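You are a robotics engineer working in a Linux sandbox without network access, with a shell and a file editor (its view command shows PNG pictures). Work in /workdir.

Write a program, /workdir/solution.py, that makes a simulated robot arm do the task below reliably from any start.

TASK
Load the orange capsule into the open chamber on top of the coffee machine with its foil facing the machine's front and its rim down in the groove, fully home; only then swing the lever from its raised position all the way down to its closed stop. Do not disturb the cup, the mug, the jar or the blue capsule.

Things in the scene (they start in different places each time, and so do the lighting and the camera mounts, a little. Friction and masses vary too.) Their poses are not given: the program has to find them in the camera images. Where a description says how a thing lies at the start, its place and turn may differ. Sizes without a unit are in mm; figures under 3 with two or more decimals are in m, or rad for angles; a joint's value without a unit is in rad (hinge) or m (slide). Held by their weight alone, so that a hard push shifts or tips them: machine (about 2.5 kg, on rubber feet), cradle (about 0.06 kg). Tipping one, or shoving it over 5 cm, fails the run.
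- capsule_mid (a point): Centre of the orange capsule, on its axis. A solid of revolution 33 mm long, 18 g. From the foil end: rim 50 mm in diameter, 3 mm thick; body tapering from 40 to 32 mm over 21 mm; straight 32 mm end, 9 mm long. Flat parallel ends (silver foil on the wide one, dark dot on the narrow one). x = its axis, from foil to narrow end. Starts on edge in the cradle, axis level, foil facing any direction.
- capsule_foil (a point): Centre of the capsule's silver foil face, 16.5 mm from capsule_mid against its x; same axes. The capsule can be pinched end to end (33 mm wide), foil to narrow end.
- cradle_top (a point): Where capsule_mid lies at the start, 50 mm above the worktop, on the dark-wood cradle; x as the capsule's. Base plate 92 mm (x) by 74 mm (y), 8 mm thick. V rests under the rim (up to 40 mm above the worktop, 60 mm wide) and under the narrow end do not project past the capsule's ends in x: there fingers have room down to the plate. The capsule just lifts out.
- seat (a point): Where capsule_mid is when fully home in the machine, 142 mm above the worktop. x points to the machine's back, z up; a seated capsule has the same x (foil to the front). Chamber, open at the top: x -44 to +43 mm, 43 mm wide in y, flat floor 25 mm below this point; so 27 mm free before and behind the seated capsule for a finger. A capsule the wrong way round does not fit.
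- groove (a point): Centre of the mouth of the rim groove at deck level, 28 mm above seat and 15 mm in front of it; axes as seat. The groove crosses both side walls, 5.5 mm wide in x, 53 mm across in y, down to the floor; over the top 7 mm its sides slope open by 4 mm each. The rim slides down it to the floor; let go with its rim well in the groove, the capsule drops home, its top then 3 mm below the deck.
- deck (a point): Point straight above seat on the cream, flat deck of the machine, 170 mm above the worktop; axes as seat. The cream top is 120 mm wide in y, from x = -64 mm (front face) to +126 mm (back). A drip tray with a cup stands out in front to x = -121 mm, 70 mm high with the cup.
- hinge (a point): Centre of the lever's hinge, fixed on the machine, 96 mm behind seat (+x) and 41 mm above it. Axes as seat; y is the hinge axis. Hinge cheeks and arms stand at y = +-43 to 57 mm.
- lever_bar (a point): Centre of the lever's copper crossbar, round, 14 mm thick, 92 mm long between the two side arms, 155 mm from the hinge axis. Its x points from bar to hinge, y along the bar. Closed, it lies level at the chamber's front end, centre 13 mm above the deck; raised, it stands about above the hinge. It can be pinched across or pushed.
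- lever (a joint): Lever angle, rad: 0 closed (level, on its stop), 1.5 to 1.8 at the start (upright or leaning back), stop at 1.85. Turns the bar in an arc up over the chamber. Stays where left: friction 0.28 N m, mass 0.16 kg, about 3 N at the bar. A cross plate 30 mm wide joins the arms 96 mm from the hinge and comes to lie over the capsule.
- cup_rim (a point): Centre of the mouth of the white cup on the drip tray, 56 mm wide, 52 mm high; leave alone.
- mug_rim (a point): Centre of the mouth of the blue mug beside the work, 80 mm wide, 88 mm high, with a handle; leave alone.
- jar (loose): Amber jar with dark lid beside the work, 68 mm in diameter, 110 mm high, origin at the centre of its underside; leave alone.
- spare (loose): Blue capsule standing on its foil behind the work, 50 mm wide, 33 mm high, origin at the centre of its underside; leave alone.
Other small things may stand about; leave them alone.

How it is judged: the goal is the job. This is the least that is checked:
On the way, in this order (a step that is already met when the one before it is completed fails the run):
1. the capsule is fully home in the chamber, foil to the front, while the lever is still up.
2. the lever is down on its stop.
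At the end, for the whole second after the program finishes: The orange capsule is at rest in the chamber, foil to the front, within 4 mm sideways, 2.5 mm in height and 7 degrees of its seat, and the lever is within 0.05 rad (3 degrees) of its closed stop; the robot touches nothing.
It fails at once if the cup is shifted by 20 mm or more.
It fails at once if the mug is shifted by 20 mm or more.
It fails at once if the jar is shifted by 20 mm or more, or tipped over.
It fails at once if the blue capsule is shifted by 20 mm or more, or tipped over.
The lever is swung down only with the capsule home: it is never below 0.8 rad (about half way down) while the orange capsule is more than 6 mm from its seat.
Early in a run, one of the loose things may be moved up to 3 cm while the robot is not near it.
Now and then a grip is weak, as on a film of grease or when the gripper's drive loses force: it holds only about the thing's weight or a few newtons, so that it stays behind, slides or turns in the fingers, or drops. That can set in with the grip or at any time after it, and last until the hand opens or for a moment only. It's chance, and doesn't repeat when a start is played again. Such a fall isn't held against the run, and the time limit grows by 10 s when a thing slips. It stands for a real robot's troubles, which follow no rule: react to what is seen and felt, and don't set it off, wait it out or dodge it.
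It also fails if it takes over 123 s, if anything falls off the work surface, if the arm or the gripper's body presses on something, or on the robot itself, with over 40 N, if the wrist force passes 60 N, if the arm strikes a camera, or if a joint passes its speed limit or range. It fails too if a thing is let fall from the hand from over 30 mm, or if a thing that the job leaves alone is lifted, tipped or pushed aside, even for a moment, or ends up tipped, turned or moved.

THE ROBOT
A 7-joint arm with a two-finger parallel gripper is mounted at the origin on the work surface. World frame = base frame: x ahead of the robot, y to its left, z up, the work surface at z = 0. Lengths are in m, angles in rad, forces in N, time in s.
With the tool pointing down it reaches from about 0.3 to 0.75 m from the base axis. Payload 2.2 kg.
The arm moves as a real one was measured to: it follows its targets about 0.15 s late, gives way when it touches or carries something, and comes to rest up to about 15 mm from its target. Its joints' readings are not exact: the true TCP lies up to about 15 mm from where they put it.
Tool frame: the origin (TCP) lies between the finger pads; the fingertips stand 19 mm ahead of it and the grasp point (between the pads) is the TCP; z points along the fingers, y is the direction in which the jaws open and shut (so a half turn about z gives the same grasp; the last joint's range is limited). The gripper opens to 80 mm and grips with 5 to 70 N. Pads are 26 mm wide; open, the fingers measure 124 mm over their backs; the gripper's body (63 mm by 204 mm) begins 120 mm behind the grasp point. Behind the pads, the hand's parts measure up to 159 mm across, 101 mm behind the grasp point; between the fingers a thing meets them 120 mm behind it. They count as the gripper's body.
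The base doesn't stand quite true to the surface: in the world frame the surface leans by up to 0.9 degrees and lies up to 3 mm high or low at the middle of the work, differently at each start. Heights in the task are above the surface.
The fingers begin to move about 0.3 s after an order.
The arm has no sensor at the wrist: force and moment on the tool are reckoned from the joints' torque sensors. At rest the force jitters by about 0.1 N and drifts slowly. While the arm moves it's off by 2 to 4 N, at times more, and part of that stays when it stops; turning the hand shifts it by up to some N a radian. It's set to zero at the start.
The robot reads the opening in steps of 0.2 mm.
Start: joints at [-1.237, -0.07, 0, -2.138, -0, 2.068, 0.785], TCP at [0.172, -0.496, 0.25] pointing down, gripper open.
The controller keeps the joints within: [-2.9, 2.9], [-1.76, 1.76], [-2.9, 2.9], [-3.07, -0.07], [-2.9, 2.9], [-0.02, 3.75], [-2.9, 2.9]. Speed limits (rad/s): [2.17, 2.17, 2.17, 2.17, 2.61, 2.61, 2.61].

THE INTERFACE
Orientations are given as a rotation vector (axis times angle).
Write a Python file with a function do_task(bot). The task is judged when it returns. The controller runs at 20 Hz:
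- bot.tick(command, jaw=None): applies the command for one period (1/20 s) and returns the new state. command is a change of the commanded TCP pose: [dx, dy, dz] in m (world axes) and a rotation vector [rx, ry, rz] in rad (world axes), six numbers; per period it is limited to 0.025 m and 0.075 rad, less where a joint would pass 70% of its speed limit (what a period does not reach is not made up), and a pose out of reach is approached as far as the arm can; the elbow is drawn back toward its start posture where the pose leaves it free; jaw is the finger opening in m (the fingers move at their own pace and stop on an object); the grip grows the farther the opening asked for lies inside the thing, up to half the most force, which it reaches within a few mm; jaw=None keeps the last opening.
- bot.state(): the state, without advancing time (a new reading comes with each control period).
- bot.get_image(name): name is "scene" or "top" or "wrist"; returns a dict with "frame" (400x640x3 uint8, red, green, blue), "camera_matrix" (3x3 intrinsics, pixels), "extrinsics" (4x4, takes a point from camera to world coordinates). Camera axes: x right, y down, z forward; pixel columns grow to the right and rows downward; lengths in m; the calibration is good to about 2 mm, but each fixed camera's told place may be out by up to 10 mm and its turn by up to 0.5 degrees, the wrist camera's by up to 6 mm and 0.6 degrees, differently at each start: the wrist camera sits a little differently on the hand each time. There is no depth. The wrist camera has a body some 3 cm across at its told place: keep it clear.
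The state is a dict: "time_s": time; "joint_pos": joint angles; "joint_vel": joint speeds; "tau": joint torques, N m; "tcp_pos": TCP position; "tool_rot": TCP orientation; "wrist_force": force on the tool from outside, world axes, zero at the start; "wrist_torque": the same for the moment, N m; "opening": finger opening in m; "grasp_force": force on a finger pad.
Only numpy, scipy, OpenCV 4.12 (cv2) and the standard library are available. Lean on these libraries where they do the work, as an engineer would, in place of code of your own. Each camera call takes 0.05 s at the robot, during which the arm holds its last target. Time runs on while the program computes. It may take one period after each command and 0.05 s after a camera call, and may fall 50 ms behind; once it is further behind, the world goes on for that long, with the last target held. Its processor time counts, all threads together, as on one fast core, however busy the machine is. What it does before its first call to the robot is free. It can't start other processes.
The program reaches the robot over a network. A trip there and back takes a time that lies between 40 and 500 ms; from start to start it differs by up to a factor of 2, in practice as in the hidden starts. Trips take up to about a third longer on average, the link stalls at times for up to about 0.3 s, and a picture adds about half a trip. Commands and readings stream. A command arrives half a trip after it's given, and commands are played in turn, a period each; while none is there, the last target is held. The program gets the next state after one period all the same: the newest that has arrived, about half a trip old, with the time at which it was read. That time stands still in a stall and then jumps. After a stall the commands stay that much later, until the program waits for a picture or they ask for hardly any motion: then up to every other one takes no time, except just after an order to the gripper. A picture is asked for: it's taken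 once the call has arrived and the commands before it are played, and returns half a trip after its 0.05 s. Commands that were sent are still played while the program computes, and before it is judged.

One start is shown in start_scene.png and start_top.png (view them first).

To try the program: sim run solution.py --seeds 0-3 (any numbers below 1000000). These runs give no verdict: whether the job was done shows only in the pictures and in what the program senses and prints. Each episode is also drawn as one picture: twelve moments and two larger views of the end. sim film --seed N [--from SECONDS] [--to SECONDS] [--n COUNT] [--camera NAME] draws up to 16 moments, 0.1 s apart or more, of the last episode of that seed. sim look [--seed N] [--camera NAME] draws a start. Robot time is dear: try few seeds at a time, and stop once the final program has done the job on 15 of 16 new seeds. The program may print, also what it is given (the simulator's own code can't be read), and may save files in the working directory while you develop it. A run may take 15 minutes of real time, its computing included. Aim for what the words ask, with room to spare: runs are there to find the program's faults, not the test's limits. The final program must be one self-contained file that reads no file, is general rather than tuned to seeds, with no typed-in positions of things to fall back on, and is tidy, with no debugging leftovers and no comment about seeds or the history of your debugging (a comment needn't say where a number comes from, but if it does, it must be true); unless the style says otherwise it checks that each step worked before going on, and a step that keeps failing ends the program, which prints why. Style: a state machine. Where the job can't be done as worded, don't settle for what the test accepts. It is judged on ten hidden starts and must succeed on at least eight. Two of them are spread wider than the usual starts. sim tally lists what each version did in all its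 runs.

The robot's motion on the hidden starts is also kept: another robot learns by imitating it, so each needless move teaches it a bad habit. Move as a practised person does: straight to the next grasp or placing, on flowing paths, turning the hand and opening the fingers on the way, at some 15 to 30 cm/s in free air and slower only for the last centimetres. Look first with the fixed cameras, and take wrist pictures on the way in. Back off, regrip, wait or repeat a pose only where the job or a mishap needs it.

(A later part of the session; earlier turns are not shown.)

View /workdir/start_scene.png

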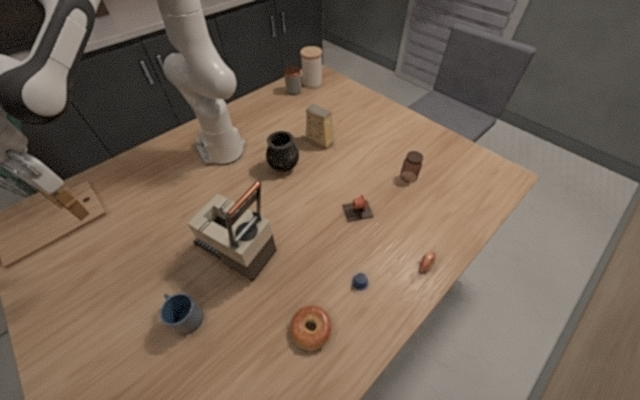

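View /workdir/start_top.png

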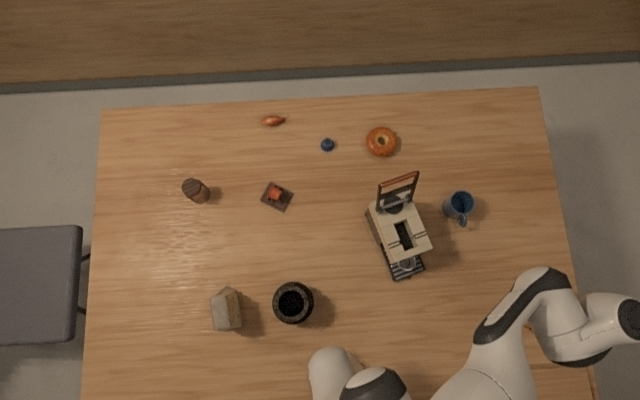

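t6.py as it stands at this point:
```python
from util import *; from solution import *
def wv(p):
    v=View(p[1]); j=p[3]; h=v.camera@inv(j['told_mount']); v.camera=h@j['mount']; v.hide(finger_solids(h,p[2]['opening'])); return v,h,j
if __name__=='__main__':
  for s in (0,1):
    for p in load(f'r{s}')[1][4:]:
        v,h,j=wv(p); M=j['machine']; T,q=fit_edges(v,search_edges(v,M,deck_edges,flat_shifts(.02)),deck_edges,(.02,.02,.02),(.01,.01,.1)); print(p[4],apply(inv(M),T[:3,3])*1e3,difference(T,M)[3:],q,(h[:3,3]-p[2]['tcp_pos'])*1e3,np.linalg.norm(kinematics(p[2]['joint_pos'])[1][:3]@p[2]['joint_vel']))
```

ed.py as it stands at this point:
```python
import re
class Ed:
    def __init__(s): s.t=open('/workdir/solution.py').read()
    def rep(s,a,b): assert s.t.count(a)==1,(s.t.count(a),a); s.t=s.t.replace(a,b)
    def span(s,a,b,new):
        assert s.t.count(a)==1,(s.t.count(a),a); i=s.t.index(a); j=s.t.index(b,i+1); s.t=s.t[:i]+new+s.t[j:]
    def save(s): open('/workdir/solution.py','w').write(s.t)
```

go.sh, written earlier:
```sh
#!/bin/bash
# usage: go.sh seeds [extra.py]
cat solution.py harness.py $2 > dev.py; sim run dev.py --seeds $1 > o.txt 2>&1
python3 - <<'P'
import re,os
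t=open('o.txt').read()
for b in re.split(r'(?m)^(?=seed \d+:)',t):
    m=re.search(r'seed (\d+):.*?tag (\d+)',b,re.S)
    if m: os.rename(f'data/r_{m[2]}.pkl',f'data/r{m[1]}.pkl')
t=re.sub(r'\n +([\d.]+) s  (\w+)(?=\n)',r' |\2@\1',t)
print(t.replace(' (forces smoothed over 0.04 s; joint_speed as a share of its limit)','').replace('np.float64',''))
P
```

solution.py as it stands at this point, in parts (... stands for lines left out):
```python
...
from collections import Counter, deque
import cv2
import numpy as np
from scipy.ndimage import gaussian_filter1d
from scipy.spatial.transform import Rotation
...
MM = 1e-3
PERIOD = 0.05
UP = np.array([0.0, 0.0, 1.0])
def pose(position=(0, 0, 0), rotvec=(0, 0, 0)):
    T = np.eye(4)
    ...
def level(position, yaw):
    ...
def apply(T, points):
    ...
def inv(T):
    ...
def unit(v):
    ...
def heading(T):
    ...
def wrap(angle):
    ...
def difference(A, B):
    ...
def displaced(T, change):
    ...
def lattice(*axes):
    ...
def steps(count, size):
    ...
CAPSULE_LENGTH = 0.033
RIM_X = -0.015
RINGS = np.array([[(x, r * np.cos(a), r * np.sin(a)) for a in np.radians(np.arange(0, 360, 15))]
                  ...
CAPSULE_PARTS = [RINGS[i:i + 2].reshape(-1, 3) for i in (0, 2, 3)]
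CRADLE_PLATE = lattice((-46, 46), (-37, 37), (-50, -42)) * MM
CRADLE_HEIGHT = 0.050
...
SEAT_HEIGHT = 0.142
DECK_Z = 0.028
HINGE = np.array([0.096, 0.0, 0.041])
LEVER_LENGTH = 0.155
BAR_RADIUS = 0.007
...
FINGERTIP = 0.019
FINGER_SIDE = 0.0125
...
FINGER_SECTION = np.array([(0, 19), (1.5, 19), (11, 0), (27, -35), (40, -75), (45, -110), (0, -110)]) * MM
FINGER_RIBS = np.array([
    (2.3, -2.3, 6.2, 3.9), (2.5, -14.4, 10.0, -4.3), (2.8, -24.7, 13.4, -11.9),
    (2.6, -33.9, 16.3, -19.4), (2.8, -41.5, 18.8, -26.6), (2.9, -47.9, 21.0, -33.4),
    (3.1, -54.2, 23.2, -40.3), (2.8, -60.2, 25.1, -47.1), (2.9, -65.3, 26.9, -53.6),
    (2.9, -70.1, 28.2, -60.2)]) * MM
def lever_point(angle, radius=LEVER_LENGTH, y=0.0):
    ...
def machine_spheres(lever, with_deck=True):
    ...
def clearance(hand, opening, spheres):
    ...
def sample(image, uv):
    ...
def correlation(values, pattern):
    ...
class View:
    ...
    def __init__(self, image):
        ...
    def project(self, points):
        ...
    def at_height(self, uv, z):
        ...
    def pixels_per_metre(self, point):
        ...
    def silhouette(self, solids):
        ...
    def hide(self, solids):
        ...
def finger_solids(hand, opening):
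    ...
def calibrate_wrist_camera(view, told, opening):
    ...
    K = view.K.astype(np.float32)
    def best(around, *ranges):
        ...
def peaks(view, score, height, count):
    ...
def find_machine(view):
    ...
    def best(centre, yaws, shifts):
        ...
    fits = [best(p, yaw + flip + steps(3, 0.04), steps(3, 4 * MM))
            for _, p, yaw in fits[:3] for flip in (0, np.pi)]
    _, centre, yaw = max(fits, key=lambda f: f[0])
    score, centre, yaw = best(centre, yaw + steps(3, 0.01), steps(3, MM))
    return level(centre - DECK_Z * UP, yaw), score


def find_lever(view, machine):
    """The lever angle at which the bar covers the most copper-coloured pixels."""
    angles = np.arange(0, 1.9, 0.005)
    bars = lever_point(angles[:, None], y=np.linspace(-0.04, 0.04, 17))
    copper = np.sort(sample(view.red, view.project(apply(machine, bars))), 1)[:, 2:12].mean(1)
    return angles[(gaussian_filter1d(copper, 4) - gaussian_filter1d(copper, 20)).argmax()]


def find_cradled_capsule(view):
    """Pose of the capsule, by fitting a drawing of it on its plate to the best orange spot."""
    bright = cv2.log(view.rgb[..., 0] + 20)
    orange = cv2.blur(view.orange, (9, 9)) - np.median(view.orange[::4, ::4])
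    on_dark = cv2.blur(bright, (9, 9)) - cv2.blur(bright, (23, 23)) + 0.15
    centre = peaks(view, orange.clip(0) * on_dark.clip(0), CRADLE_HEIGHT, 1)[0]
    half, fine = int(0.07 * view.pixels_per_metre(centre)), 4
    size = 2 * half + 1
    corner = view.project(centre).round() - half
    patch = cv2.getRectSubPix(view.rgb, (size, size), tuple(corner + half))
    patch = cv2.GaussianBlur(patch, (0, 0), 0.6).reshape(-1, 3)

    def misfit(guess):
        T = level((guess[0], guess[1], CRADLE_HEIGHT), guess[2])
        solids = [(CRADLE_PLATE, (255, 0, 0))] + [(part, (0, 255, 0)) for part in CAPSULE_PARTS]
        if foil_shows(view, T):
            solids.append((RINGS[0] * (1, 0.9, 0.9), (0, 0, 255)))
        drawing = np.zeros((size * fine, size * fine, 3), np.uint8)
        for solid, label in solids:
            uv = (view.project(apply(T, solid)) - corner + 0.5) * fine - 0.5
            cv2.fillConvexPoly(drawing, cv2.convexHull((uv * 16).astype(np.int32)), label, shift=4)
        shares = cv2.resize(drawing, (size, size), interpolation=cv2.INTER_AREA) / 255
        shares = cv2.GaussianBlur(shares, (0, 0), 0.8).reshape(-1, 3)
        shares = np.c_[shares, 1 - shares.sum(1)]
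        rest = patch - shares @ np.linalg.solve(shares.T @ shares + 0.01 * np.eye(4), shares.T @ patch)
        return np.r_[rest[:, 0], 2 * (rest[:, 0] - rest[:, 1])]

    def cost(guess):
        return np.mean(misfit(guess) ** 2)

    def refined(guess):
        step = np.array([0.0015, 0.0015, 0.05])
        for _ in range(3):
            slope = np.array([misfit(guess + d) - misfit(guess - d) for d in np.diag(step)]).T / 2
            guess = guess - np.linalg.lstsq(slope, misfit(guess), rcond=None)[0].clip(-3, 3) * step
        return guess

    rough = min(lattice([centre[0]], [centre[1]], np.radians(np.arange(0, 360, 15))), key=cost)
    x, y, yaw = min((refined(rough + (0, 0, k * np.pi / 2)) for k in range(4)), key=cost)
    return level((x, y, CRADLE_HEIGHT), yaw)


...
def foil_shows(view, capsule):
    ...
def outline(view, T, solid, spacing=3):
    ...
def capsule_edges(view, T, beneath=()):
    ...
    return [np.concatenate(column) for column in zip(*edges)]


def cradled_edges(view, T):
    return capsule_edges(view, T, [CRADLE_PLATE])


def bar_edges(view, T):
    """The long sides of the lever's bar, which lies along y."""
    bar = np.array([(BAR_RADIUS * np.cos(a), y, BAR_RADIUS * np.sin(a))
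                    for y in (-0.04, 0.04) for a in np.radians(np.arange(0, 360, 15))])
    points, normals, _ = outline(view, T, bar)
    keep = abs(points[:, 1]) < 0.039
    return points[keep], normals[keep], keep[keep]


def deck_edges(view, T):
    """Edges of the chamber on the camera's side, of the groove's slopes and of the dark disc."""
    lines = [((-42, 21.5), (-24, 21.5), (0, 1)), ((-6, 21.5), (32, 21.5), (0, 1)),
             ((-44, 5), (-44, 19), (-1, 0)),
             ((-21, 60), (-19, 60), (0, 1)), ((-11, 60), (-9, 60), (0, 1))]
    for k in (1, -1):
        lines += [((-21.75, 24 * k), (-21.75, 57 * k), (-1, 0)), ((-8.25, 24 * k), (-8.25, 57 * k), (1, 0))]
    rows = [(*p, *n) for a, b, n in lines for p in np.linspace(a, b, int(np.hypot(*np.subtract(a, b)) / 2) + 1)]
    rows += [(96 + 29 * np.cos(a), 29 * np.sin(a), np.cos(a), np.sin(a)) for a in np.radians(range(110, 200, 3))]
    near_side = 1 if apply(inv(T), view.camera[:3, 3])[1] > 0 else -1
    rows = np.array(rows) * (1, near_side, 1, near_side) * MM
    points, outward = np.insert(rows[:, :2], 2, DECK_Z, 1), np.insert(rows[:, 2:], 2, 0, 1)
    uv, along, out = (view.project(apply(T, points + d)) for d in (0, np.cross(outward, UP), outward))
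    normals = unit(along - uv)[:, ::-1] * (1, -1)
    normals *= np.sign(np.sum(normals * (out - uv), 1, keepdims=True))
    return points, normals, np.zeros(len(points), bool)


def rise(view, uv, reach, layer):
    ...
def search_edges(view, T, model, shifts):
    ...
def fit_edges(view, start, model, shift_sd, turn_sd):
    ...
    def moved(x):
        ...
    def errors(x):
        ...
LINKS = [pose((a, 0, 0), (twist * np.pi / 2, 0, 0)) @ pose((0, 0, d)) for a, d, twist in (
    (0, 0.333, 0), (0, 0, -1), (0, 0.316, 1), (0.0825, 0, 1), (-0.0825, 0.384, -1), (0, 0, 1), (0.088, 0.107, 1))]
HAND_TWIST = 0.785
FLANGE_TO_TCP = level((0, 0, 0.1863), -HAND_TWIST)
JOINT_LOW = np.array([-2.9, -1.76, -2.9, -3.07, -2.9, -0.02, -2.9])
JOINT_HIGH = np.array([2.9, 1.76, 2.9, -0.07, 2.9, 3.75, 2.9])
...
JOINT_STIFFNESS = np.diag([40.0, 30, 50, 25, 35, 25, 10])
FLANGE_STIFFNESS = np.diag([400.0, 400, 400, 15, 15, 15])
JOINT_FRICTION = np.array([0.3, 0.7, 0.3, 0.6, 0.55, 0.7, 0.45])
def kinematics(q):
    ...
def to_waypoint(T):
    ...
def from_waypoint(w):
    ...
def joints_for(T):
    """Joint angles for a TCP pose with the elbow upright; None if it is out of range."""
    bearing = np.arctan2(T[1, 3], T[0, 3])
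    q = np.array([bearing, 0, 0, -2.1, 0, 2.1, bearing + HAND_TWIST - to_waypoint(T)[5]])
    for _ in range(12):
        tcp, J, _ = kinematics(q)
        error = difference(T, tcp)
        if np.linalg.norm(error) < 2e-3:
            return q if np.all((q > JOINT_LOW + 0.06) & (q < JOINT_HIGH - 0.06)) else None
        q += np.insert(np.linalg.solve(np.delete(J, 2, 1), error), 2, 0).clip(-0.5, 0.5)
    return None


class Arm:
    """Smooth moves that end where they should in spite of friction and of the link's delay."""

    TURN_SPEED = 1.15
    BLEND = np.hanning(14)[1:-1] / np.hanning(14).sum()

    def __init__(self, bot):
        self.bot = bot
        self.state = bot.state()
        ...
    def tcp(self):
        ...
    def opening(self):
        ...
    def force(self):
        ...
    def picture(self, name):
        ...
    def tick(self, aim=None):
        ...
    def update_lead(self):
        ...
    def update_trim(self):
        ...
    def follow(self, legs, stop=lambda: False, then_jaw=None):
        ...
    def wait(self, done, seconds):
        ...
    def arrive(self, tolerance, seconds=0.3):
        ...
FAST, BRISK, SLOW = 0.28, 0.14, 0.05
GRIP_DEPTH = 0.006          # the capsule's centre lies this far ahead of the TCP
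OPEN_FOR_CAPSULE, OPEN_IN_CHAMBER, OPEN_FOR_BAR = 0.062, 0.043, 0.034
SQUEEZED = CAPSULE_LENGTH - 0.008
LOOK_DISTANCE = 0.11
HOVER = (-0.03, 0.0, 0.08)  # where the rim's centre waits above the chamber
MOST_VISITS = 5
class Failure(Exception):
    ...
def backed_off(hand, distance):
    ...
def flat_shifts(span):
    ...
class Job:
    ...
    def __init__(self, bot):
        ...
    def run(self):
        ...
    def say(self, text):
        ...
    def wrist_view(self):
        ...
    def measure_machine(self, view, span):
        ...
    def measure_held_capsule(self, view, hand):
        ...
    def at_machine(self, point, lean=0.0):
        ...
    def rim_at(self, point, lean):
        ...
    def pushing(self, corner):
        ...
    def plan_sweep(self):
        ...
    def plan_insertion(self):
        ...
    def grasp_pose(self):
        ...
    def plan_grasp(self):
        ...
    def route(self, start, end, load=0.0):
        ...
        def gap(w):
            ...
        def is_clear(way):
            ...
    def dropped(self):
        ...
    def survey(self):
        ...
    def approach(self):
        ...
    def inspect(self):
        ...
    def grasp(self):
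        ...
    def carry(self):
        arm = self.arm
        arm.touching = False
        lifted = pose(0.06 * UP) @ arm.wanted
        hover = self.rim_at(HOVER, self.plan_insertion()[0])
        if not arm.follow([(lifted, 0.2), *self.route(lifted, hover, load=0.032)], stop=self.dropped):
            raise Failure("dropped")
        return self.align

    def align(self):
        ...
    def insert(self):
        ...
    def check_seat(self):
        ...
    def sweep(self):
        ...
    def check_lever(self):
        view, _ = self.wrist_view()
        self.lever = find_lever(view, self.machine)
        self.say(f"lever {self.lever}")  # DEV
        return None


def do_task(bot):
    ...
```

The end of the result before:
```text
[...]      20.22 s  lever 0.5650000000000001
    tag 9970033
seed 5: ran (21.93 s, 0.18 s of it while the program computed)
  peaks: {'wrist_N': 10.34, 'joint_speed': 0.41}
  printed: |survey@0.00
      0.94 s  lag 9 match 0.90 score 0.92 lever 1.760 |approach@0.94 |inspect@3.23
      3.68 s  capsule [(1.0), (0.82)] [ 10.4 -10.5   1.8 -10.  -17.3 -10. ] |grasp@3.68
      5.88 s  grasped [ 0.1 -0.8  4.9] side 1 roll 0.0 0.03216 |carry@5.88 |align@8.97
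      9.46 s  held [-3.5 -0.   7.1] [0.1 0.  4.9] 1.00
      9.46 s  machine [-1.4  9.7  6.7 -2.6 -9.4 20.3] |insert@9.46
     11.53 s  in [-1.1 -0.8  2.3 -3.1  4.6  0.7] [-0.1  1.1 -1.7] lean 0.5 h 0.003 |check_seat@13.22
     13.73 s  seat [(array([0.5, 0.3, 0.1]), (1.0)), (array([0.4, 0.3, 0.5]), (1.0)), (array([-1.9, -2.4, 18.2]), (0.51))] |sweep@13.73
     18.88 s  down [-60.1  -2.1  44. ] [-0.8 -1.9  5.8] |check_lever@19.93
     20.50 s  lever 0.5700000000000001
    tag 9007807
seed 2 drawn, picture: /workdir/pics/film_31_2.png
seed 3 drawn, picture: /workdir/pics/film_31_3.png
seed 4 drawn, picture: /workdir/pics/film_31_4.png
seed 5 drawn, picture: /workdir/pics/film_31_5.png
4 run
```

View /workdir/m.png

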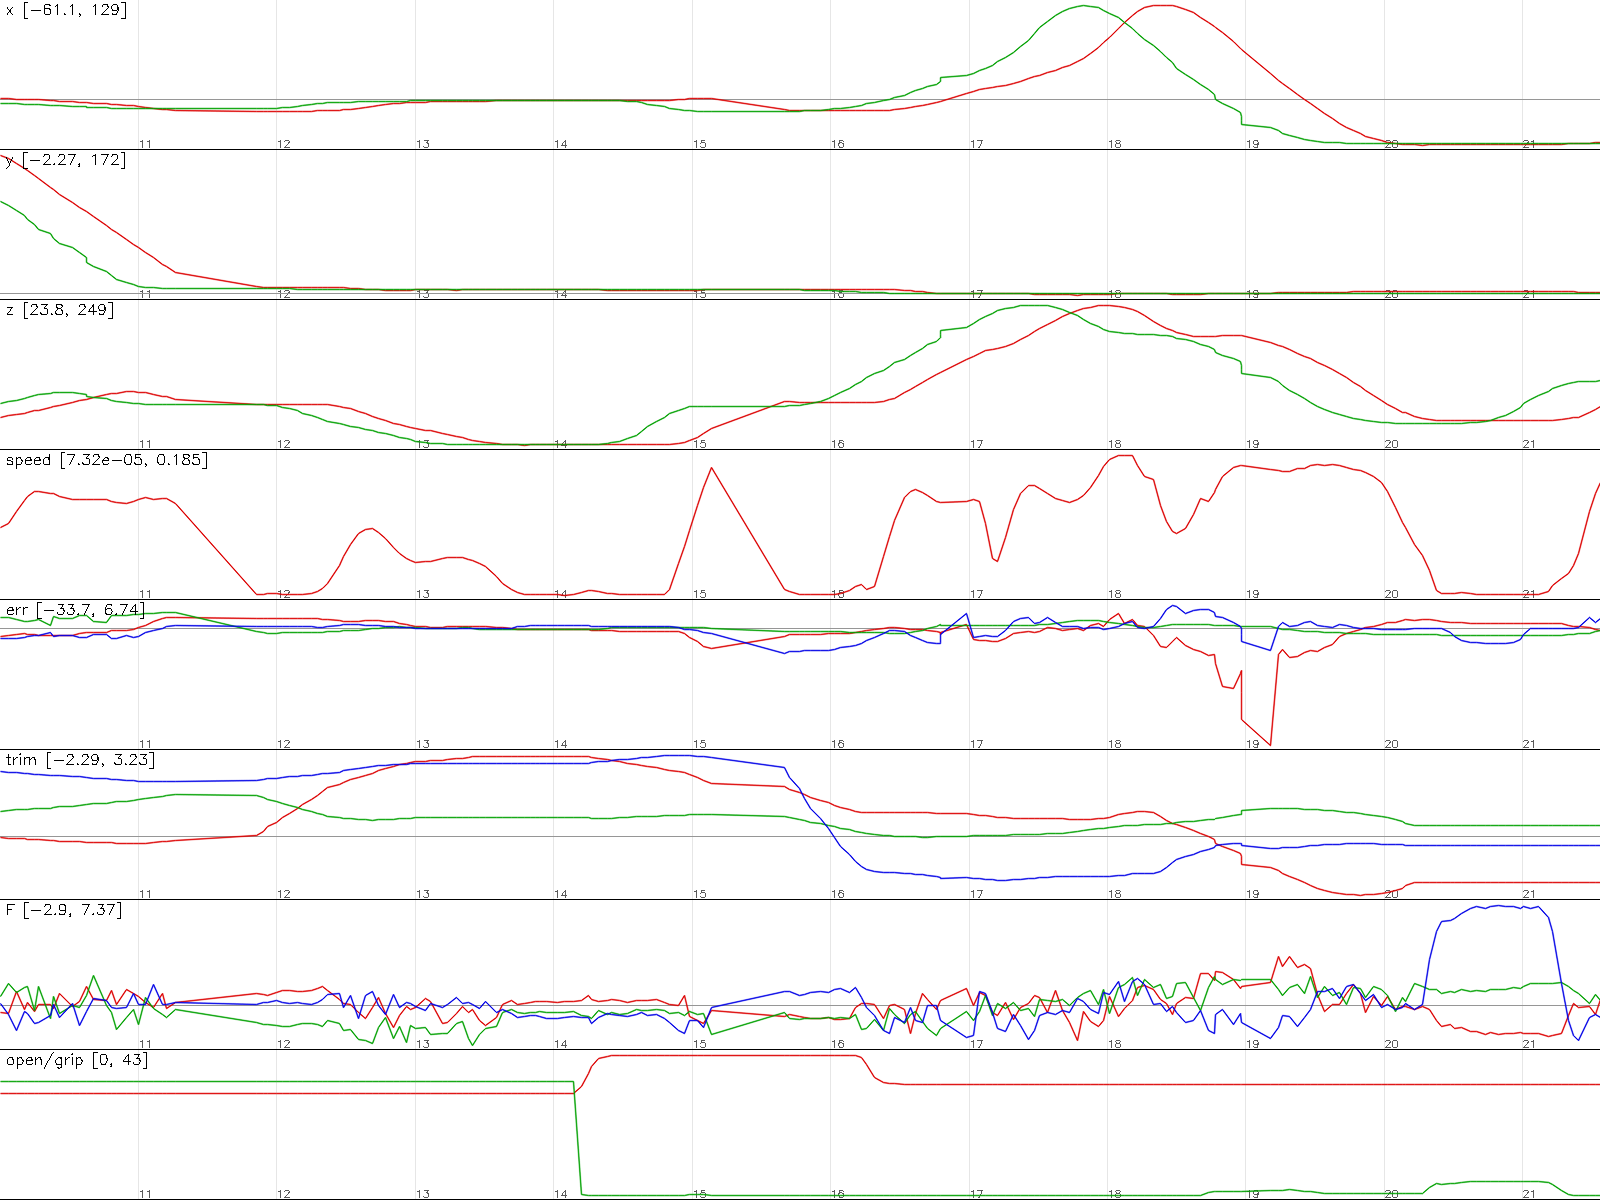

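```bash
cd /workdir; python3 - <<'E'
from t6 import *
ims=[]
for s in (2,3,4,5):
    pics=load(f'r{s}')[1]
    v,h,j=wv(pics[4]); M=j['machine']; M,q=fit_edges(v,search_edges(v,M,deck_edges,flat_shifts(.02)),deck_edges,(.02,.02,.02),(.01,.01,.1))
    ims.append(overlay(v,M,capsule_edges,5,127,79)); ims.append(overlay(v,M,deck_edges,2,319,199,(.03,0,.028))); ims.append(pics[5][1]['frame'])
grid(ims,3)
E
```

View /workdir/m.png

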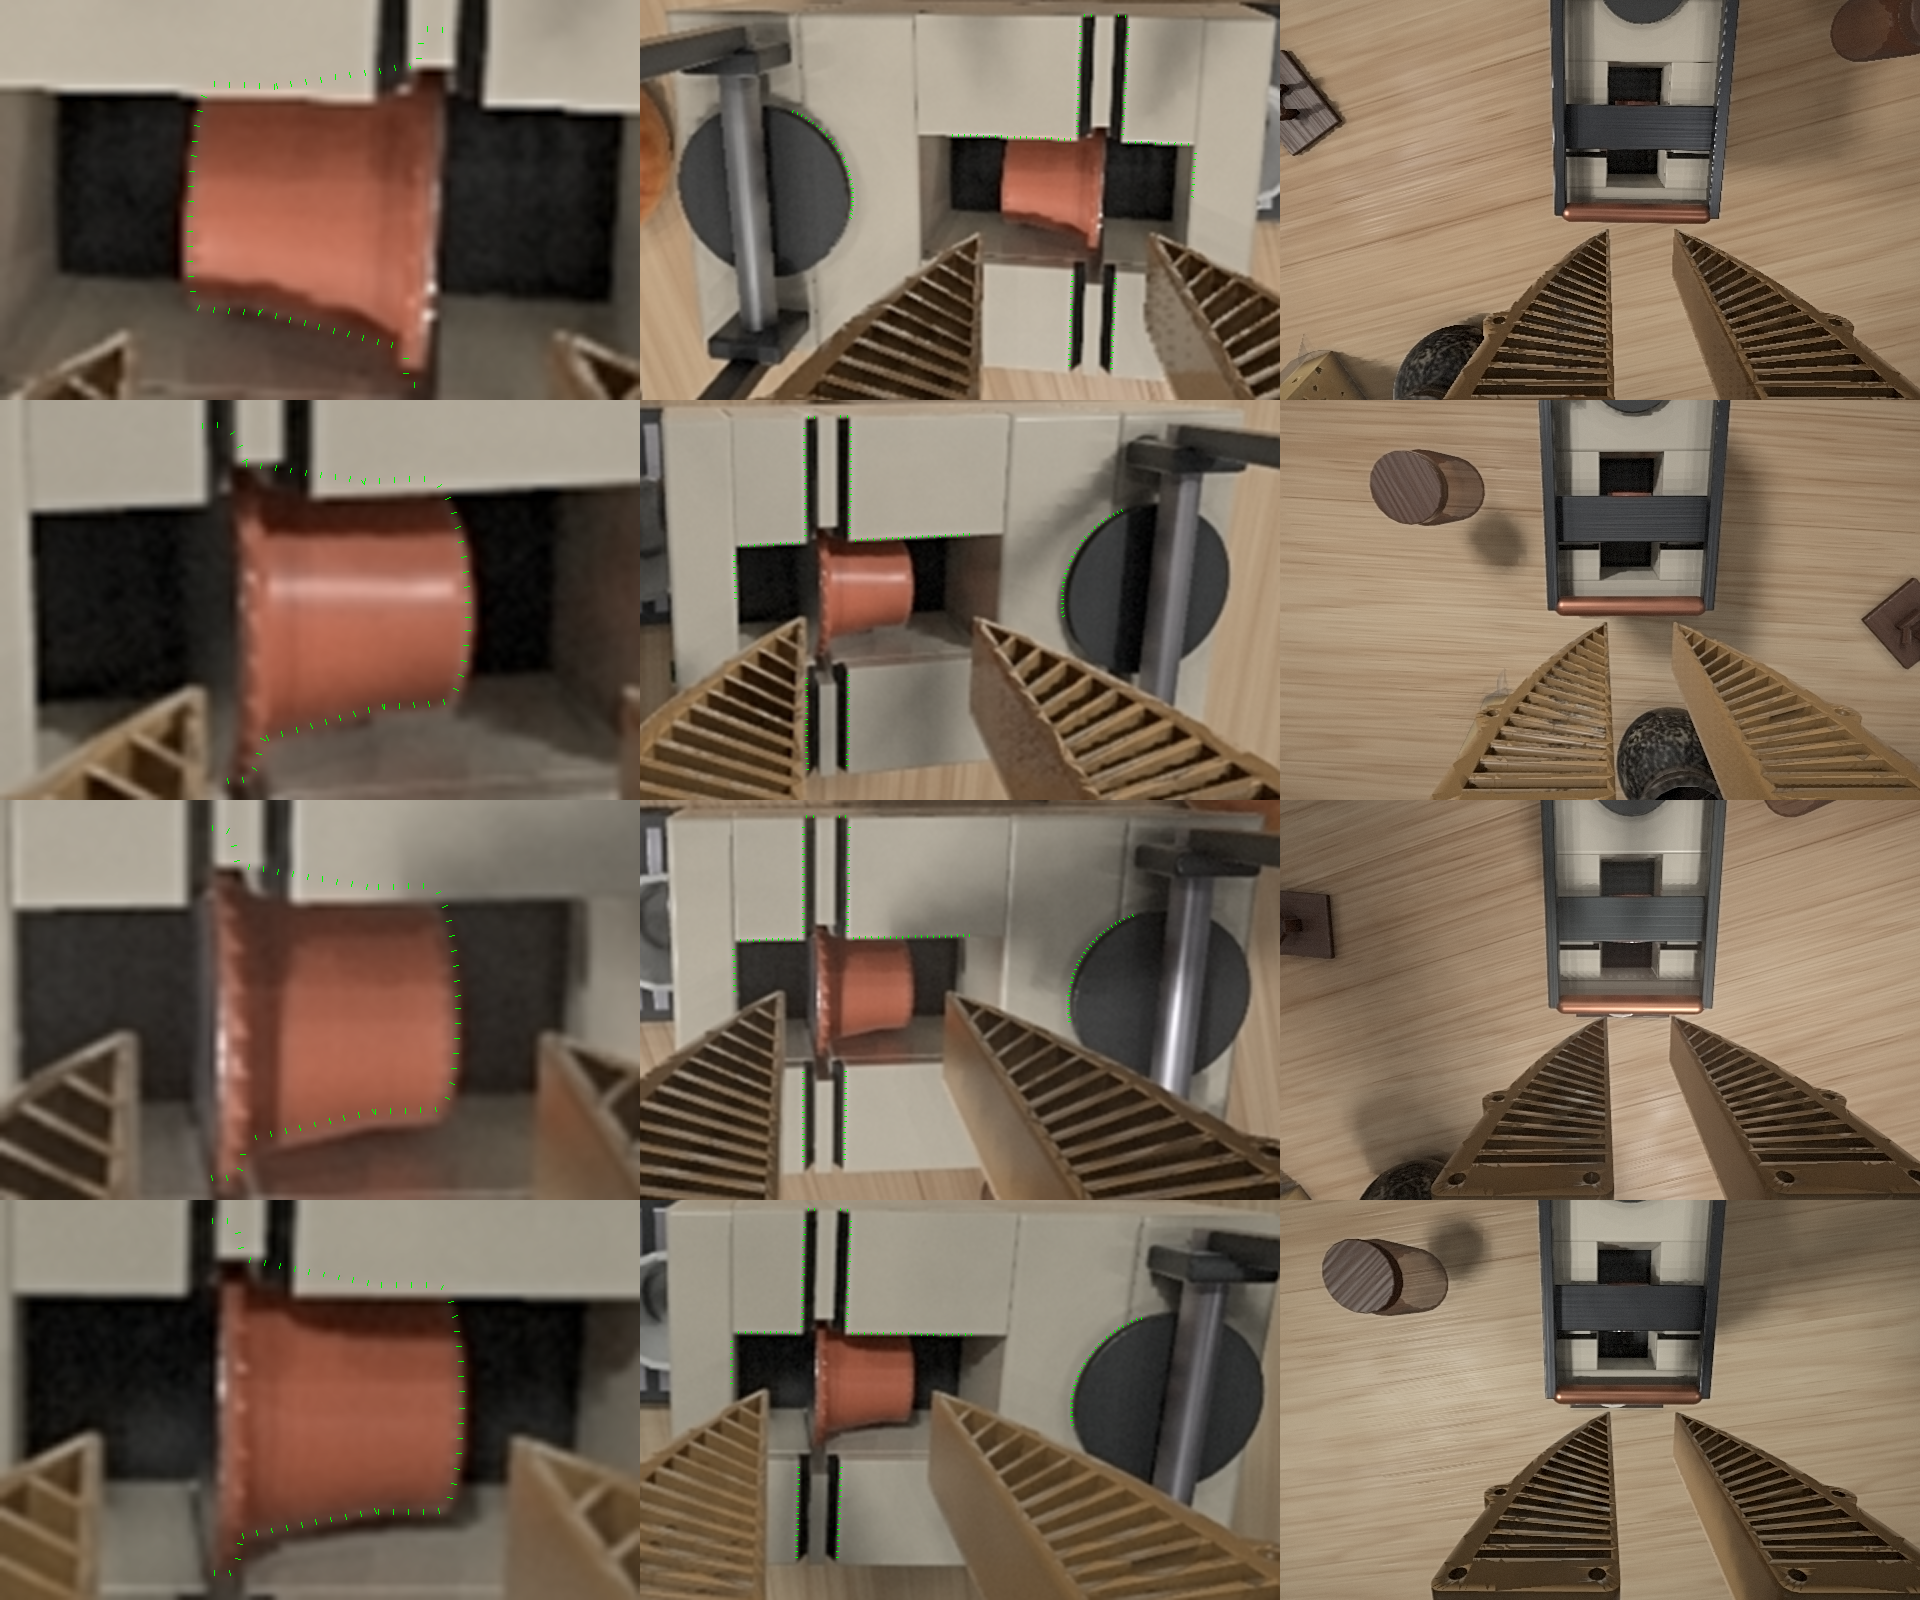

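```bash
cd /workdir; python3 - <<'E'
from ed import *
e=Ed()
e.span("def bar_edges","def deck_edges","")
e.span("def find_lever","def find_cradled",'''def find_lever(view, machine):
    """The lever angle at which the bar is most clearly redder than what lies beside it."""
    angles = np.arange(-0.1, 1.9, 0.005)
    bars = apply(machine, lever_point(angles[:, None], y=np.linspace(-0.042, 0.042, 15)))
    across = unit(np.cross(bars - view.camera[:3, 3], machine[:3, 1]))
    red = [sample(view.red, view.project(bars + offset * MM * across)) for offset in (-10, -4, 0, 4, 10)]
    contrast = (np.mean(red[1:4], 0) - np.maximum(red[0], red[4])) * sample(view.free, view.project(bars))
    return angles[gaussian_filter1d(contrast.clip(-0.05, None).mean(1), 3).argmax()]


''')
e.rep("TURN_SPEED = 1.15","TURN_SPEED = 1.35")
e.rep('''        self.lever = find_lever(view, self.machine)
''','''        self.lever = find_lever(view, self.machine)
''')
e.rep('''            raise Failure("dropped")''','''            arm.wait(lambda: False, 1); self.wrist_view(); arm.picture("top"); arm.picture("scene")
            raise Failure("dropped")''')
e.save()
E
python3 - <<'E'
from t6 import *
o=[]
for s in range(24):
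    d=load(f's{s}'); v=View(d['top']); M,sc=find_machine(v); o.append((find_lever(v,M),sc))
print(np.array(o).T.round(2))
for s in (2,3,4,5):
    v,h,j=wv(load(f'r{s}')[1][5]); M=j['machine']; a=find_lever(v,M); fr=v.free.copy()
    v.hide([apply(M,lattice((-.015,.015),(-.05,.05),(.036,.046)))]+[apply(M,lattice((-.066,.1),(k*.043,k*.057),(.034,.048))) for k in(-1,1)])
    T,q=fit_edges(v,M,deck_edges,(.003,.003,.002),(.005,.005,.02)); v.free=fr; print(a,apply(inv(M),T[:3,3])*1e3,q,find_lever(v,T))
E
./go.sh 6-13 | grep -v drawn
```

```text
[[1.72 1.56 1.54 1.5  1.67 1.76 1.6  1.67 1.7  1.78 1.62 1.75 0.08 1.8  1.56 1.58 1.71 1.61 1.68 1.62 1.77 1.65 1.74 1.68]
 [0.96 0.95 0.92 0.9  0.92 0.92 0.94 0.9  0.94 0.91 0.92 0.95 0.68 0.94 0.88 0.9  0.9  0.89 0.93 0.86 0.96 0.89 0.92 0.9 ]]
8.326672684688674e-17 [ 0.3321 -2.3104 -0.4296] 1.0 0.015000000000000097
-0.019999999999999934 [ 1.0414 -0.8974 -3.391 ] 0.796875 0.025000000000000105
0.04000000000000012 [-0.8867 -0.1307  0.0308] 0.875 0.0200000000000001
-0.009999999999999926 [ 0.7997  0.7113 -0.2794] 1.0 0.015000000000000097
seed 6: ran (21.04 s, 0.24 s of it while the program computed)
  peaks: {'wrist_N': 12.69, 'joint_speed': 0.52}
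  printed: |survey@0.00
      0.60 s  lag 8 match 0.89 score 0.94 lever 1.600 |approach@0.60 |inspect@4.22
      4.78 s  capsule [(0.8), (0.49)] [ 12.8  -1.    9.5   1.4 -12.2 -27. ] |grasp@4.78
      6.83 s  grasped [ 1.5 -0.7  5.3] side 1 roll 0.0 0.031155000000000002 |carry@6.83 |align@8.93
      9.32 s  held [ 1.6 -0.   7.2] [1.5 0.  5.3] 1.00
      9.32 s  machine [-3.3 -5.  -0.1 -2.2 -3.8 19.7] |insert@9.32
     11.28 s  in [-0.5 -0.   2.4 -2.8  1.8  1.1] [0.7 1.4 1.6] lean 5.5 h 0.009 |check_seat@12.88
     13.34 s  seat [(array([0.3, 0. , 3.1]), (0.97)), (array([0.2, 0.1, 3.4]), (0.97)), (array([ 0.8,  1.4, 38. ]), (0.2))] |sweep@13.34
     18.03 s  down [-60.2  -1.5  45.3] [-6.4 -0.1 10. ] |check_lever@19.08
     19.63 s  lever 0.03000000000000011
    tag 8010988
seed 7: ran (23.96 s, 0.14 s of it while the program computed)
  peaks: {'wrist_N': 13.73, 'joint_speed': 0.58}
  printed: |survey@0.00
      0.83 s  lag 10 match 0.90 score 0.90 lever 1.665 |approach@0.83 |inspect@4.97
      5.57 s  capsule [(0.97), (0.78)] [  6.4  -9.5   4.3  -8.6 -24.1  -7.6] |grasp@5.57
      7.71 s  grasped [1.  0.9 2.9] side 1 roll 0.3490658503988659 0.03216 |carry@7.71 |align@10.78
     11.30 s  held [1.  0.  5.8] [1.  0.  2.9] 0.86
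     11.30 s  machine [  2.2  10.7   2.1   1.7  -2.8 -37.6] |insert@11.30
     13.50 s  in [-0.6  0.1  2.3 -1.3  8.5 -1.6] [-0.1  0.6  1. ] lean 3.0 h 0.003 |check_seat@15.36
     16.01 s  seat [(array([1. , 0.6, 5. ]), (0.94)), (array([1. , 0.6, 5.1]), (0.94)), (array([0.5, 0.4, 7.3]), (0.85))] |sweep@16.01
     20.87 s  down [-59.   -1.   48.2] [-4.1 -1.2 15.1] |check_lever@21.93
     22.48 s  lever 0.07000000000000015
    tag 3601523
seed 8: ran (21.12 s, 0.23 s of it while the program computed)
  peaks: {'wrist_N': 8.21, 'joint_speed': 0.54}
  printed: |survey@0.00
      0.57 s  lag 7 match 0.89 score 0.94 lever 1.695 |approach@0.57 |inspect@4.20
      4.71 s  capsule [(1.0), (0.79)] [ 12.8   4.6   5.2  -3.6 -18.1  11. ] |grasp@4.71
      6.68 s  grasped [ 1.6 -0.4  5.1] side 1 roll 0.0 0.032964 |carry@6.68 |align@8.81
      9.15 s  held [ 2.4 -0.   6. ] [1.6 0.  5.1] 0.98
      9.15 s  machine [-5.5 -4.8  1.6 -1.1 -1.5 23.3] |insert@9.15
     11.25 s  in [-0.5 -0.  -0.8 -0.5  1.3  0. ] [-1.7  2.  -0.6] lean 1.5 h 0.003 |check_seat@12.99
     13.52 s  seat [(array([ 0.3, -0. ,  5. ]), (0.94)), (array([0.2, 0. , 5.2]), (0.94)), (array([-3.3, -1.8, 32.4]), (0.26))] |sweep@13.52
     18.27 s  down [-59.7   0.6  44.4] [6.4 2.6 7.2] |check_lever@19.31
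     19.74 s  lever 0.03000000000000011
    tag 5083293
seed 9: ran (20.94 s, 0.17 s of it while the program computed)
  peaks: {'wrist_N': 10.17, 'joint_speed': 0.56}
  printed: |survey@0.00
      0.62 s  lag 8 match 0.89 score 0.91 lever 1.780 |approach@0.62 |inspect@3.14
      3.56 s  capsule [(1.0), (0.79)] [ -4.3 -13.6   4.  -20.4 -11.4  13.8] |grasp@3.56
      5.62 s  grasped [ 0.8 -0.4  4.1] side -1 roll 0.0 0.033768 |carry@5.62 |align@8.63
      9.05 s  held [2.4 0.  2.8] [0.8 0.  4.1] 1.00
      9.05 s  machine [ 1.9  9.8  1.6 -0.3  5.2 12.3] |insert@9.05
     11.11 s  in [-0.9  0.5  2.9  0.6  3.2 -1.4] [-0.8  0.3  1.4] lean 0.5 h 0.003 |check_seat@12.71
     13.16 s  seat [(array([ 0.2, -1.1,  2. ]), (1.0)), (array([ 0.2, -1.2,  2.2]), (1.0)), (array([-0.2,  0.2, 36.4]), (0.23))] |sweep@13.16
     18.06 s  down [-59.6  -0.8  45.9] [-4.3  2.6 10.9] |check_lever@19.10
     19.53 s  lever -0.029999999999999943
    tag 4217136
seed 10: ran (20.72 s, 0.17 s of it while the program computed)
  peaks: {'wrist_N': 8.9, 'joint_speed': 0.51}
  printed: |survey@0.00
      0.59 s  lag 7 match 0.90 score 0.92 lever 1.620 |approach@0.59 |inspect@3.58
      4.05 s  capsule [(0.87), (0.6)] [ 10.2  -7.3   7.3   1.  -11.3   8.2] |grasp@4.05
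      6.25 s  grasped [1.2 0.1 2.5] side -1 roll 0.0 0.03216 |carry@6.25 |align@8.58
      9.15 s  held [0.4 0.  3.3] [1.2 0.  2.5] 1.00
      9.15 s  machine [-3.6 -7.1  0.7 -0.3 -2.1 27. ] |insert@9.15
     11.11 s  in [-0.9  0.4  3.9  3.7 -3.8 -0.1] [-0.5  2.4  0.9] lean 5.0 h 0.003 |check_seat@12.76
     13.19 s  seat [(array([ 1. , -1.3, -1.2]), (1.0)), (array([0. , 0.1, 6.7]), (0.62)), (array([-1.8,  0.8, 32.8]), (0.26))] |sweep@13.19
     17.90 s  down [-59.7   1.5  44.9] [-1.8 -0.5  8.1] |check_lever@18.94
     19.32 s  lever 0.025000000000000105
    tag 8696777
seed 11: ran (22.5 s, 0.26 s of it while the program computed)
  peaks: {'wrist_N': 7.83, 'joint_speed': 0.59}
  printed: |survey@0.00
      0.79 s  lag 9 match 0.91 score 0.95 lever 1.750 |approach@0.79 |inspect@4.16
      4.87 s  capsule [(0.97), (0.8)] [ 21.   -3.7   1.2 -15.2 -26.3  13.5] |grasp@4.87
      7.03 s  grasped [ 0.  -2.   5.6] side 1 roll 0.0 0.031557 |carry@7.03 |align@9.72
     10.22 s  held [-3.   0.   6.2] [0.  0.  5.6] 1.00
     10.22 s  machine [ -2.4  -3.6   4.1  -5.4 -11.3  26.6] |insert@10.22
     12.27 s  in [-0.9 -0.9  3.  -7.7 -1.2  3.1] [ 0.4 -0.7 -1.4] lean 0.5 h 0.003 |check_seat@14.01
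     14.55 s  seat [(array([0.5, 0.1, 2.8]), (0.97)), (array([0.5, 0.2, 3.2]), (0.97)), (array([-3.2, -1.6, 30.1]), (0.27))] |sweep@14.55
     19.45 s  down [-60.3  -0.9  43. ] [0.4 2.3 8.4] |check_lever@20.48
     21.04 s  lever 0.015000000000000097
    tag 4690957
seed 12: ran (5.47 s, 0.52 s of it while the program computed)
  peaks: {'wrist_N': 0.05, 'joint_speed': 0.0}
  printed: |survey@0.00
      0.61 s  the fingers or the machine were not recognised |survey@0.61
      1.49 s  the fingers or the machine were not recognised |survey@1.49
      2.30 s  the fingers or the machine were not recognised |survey@2.30
      3.12 s  the fingers or the machine were not recognised |survey@3.12
      3.97 s  the fingers or the machine were not recognised
    Stopped: no progress after 5 tries at 'survey'
    tag 1034068
seed 13: ran (20.75 s, 0.15 s of it while the program computed)
  peaks: {'wrist_N': 10.08, 'joint_speed': 0.48}
  printed: |survey@0.00
      0.56 s  lag 8 match 0.90 score 0.94 lever 1.800 |approach@0.56 |inspect@2.92
      3.27 s  capsule [(0.99), (0.7)] [ -8.5 -19.2   5.  -23.4  -6.5  -1.4] |grasp@3.27
      5.36 s  grasped [-1.1 -0.3  4.5] side 1 roll 0.0 0.031155000000000002 |carry@5.36 |align@8.42
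      8.86 s  held [-5.8  0.   7.1] [-1.1  0.   4.5] 1.00
      8.86 s  machine [  5.9   7.6   2.4  -3.7 -10.7  13.3] |insert@8.86
     10.86 s  in [-0.9 -0.6  2.  -2.2  4.1  0. ] [ 1.8  1.1 -1.1] lean 0.5 h 0.003 |check_seat@12.51
     12.90 s  seat [(array([ 1.3,  0.9, -0.7]), (1.0)), (array([1.1, 0.9, 0. ]), (1.0)), (array([-2. , -1.5, 22.8]), (0.4))] |sweep@12.90
     17.80 s  down [-60.8  -1.4  45.5] [ 0.5 -2.4  8.9] |check_lever@18.85
     19.37 s  lever -0.004999999999999921
    tag 4507738
8 run
```

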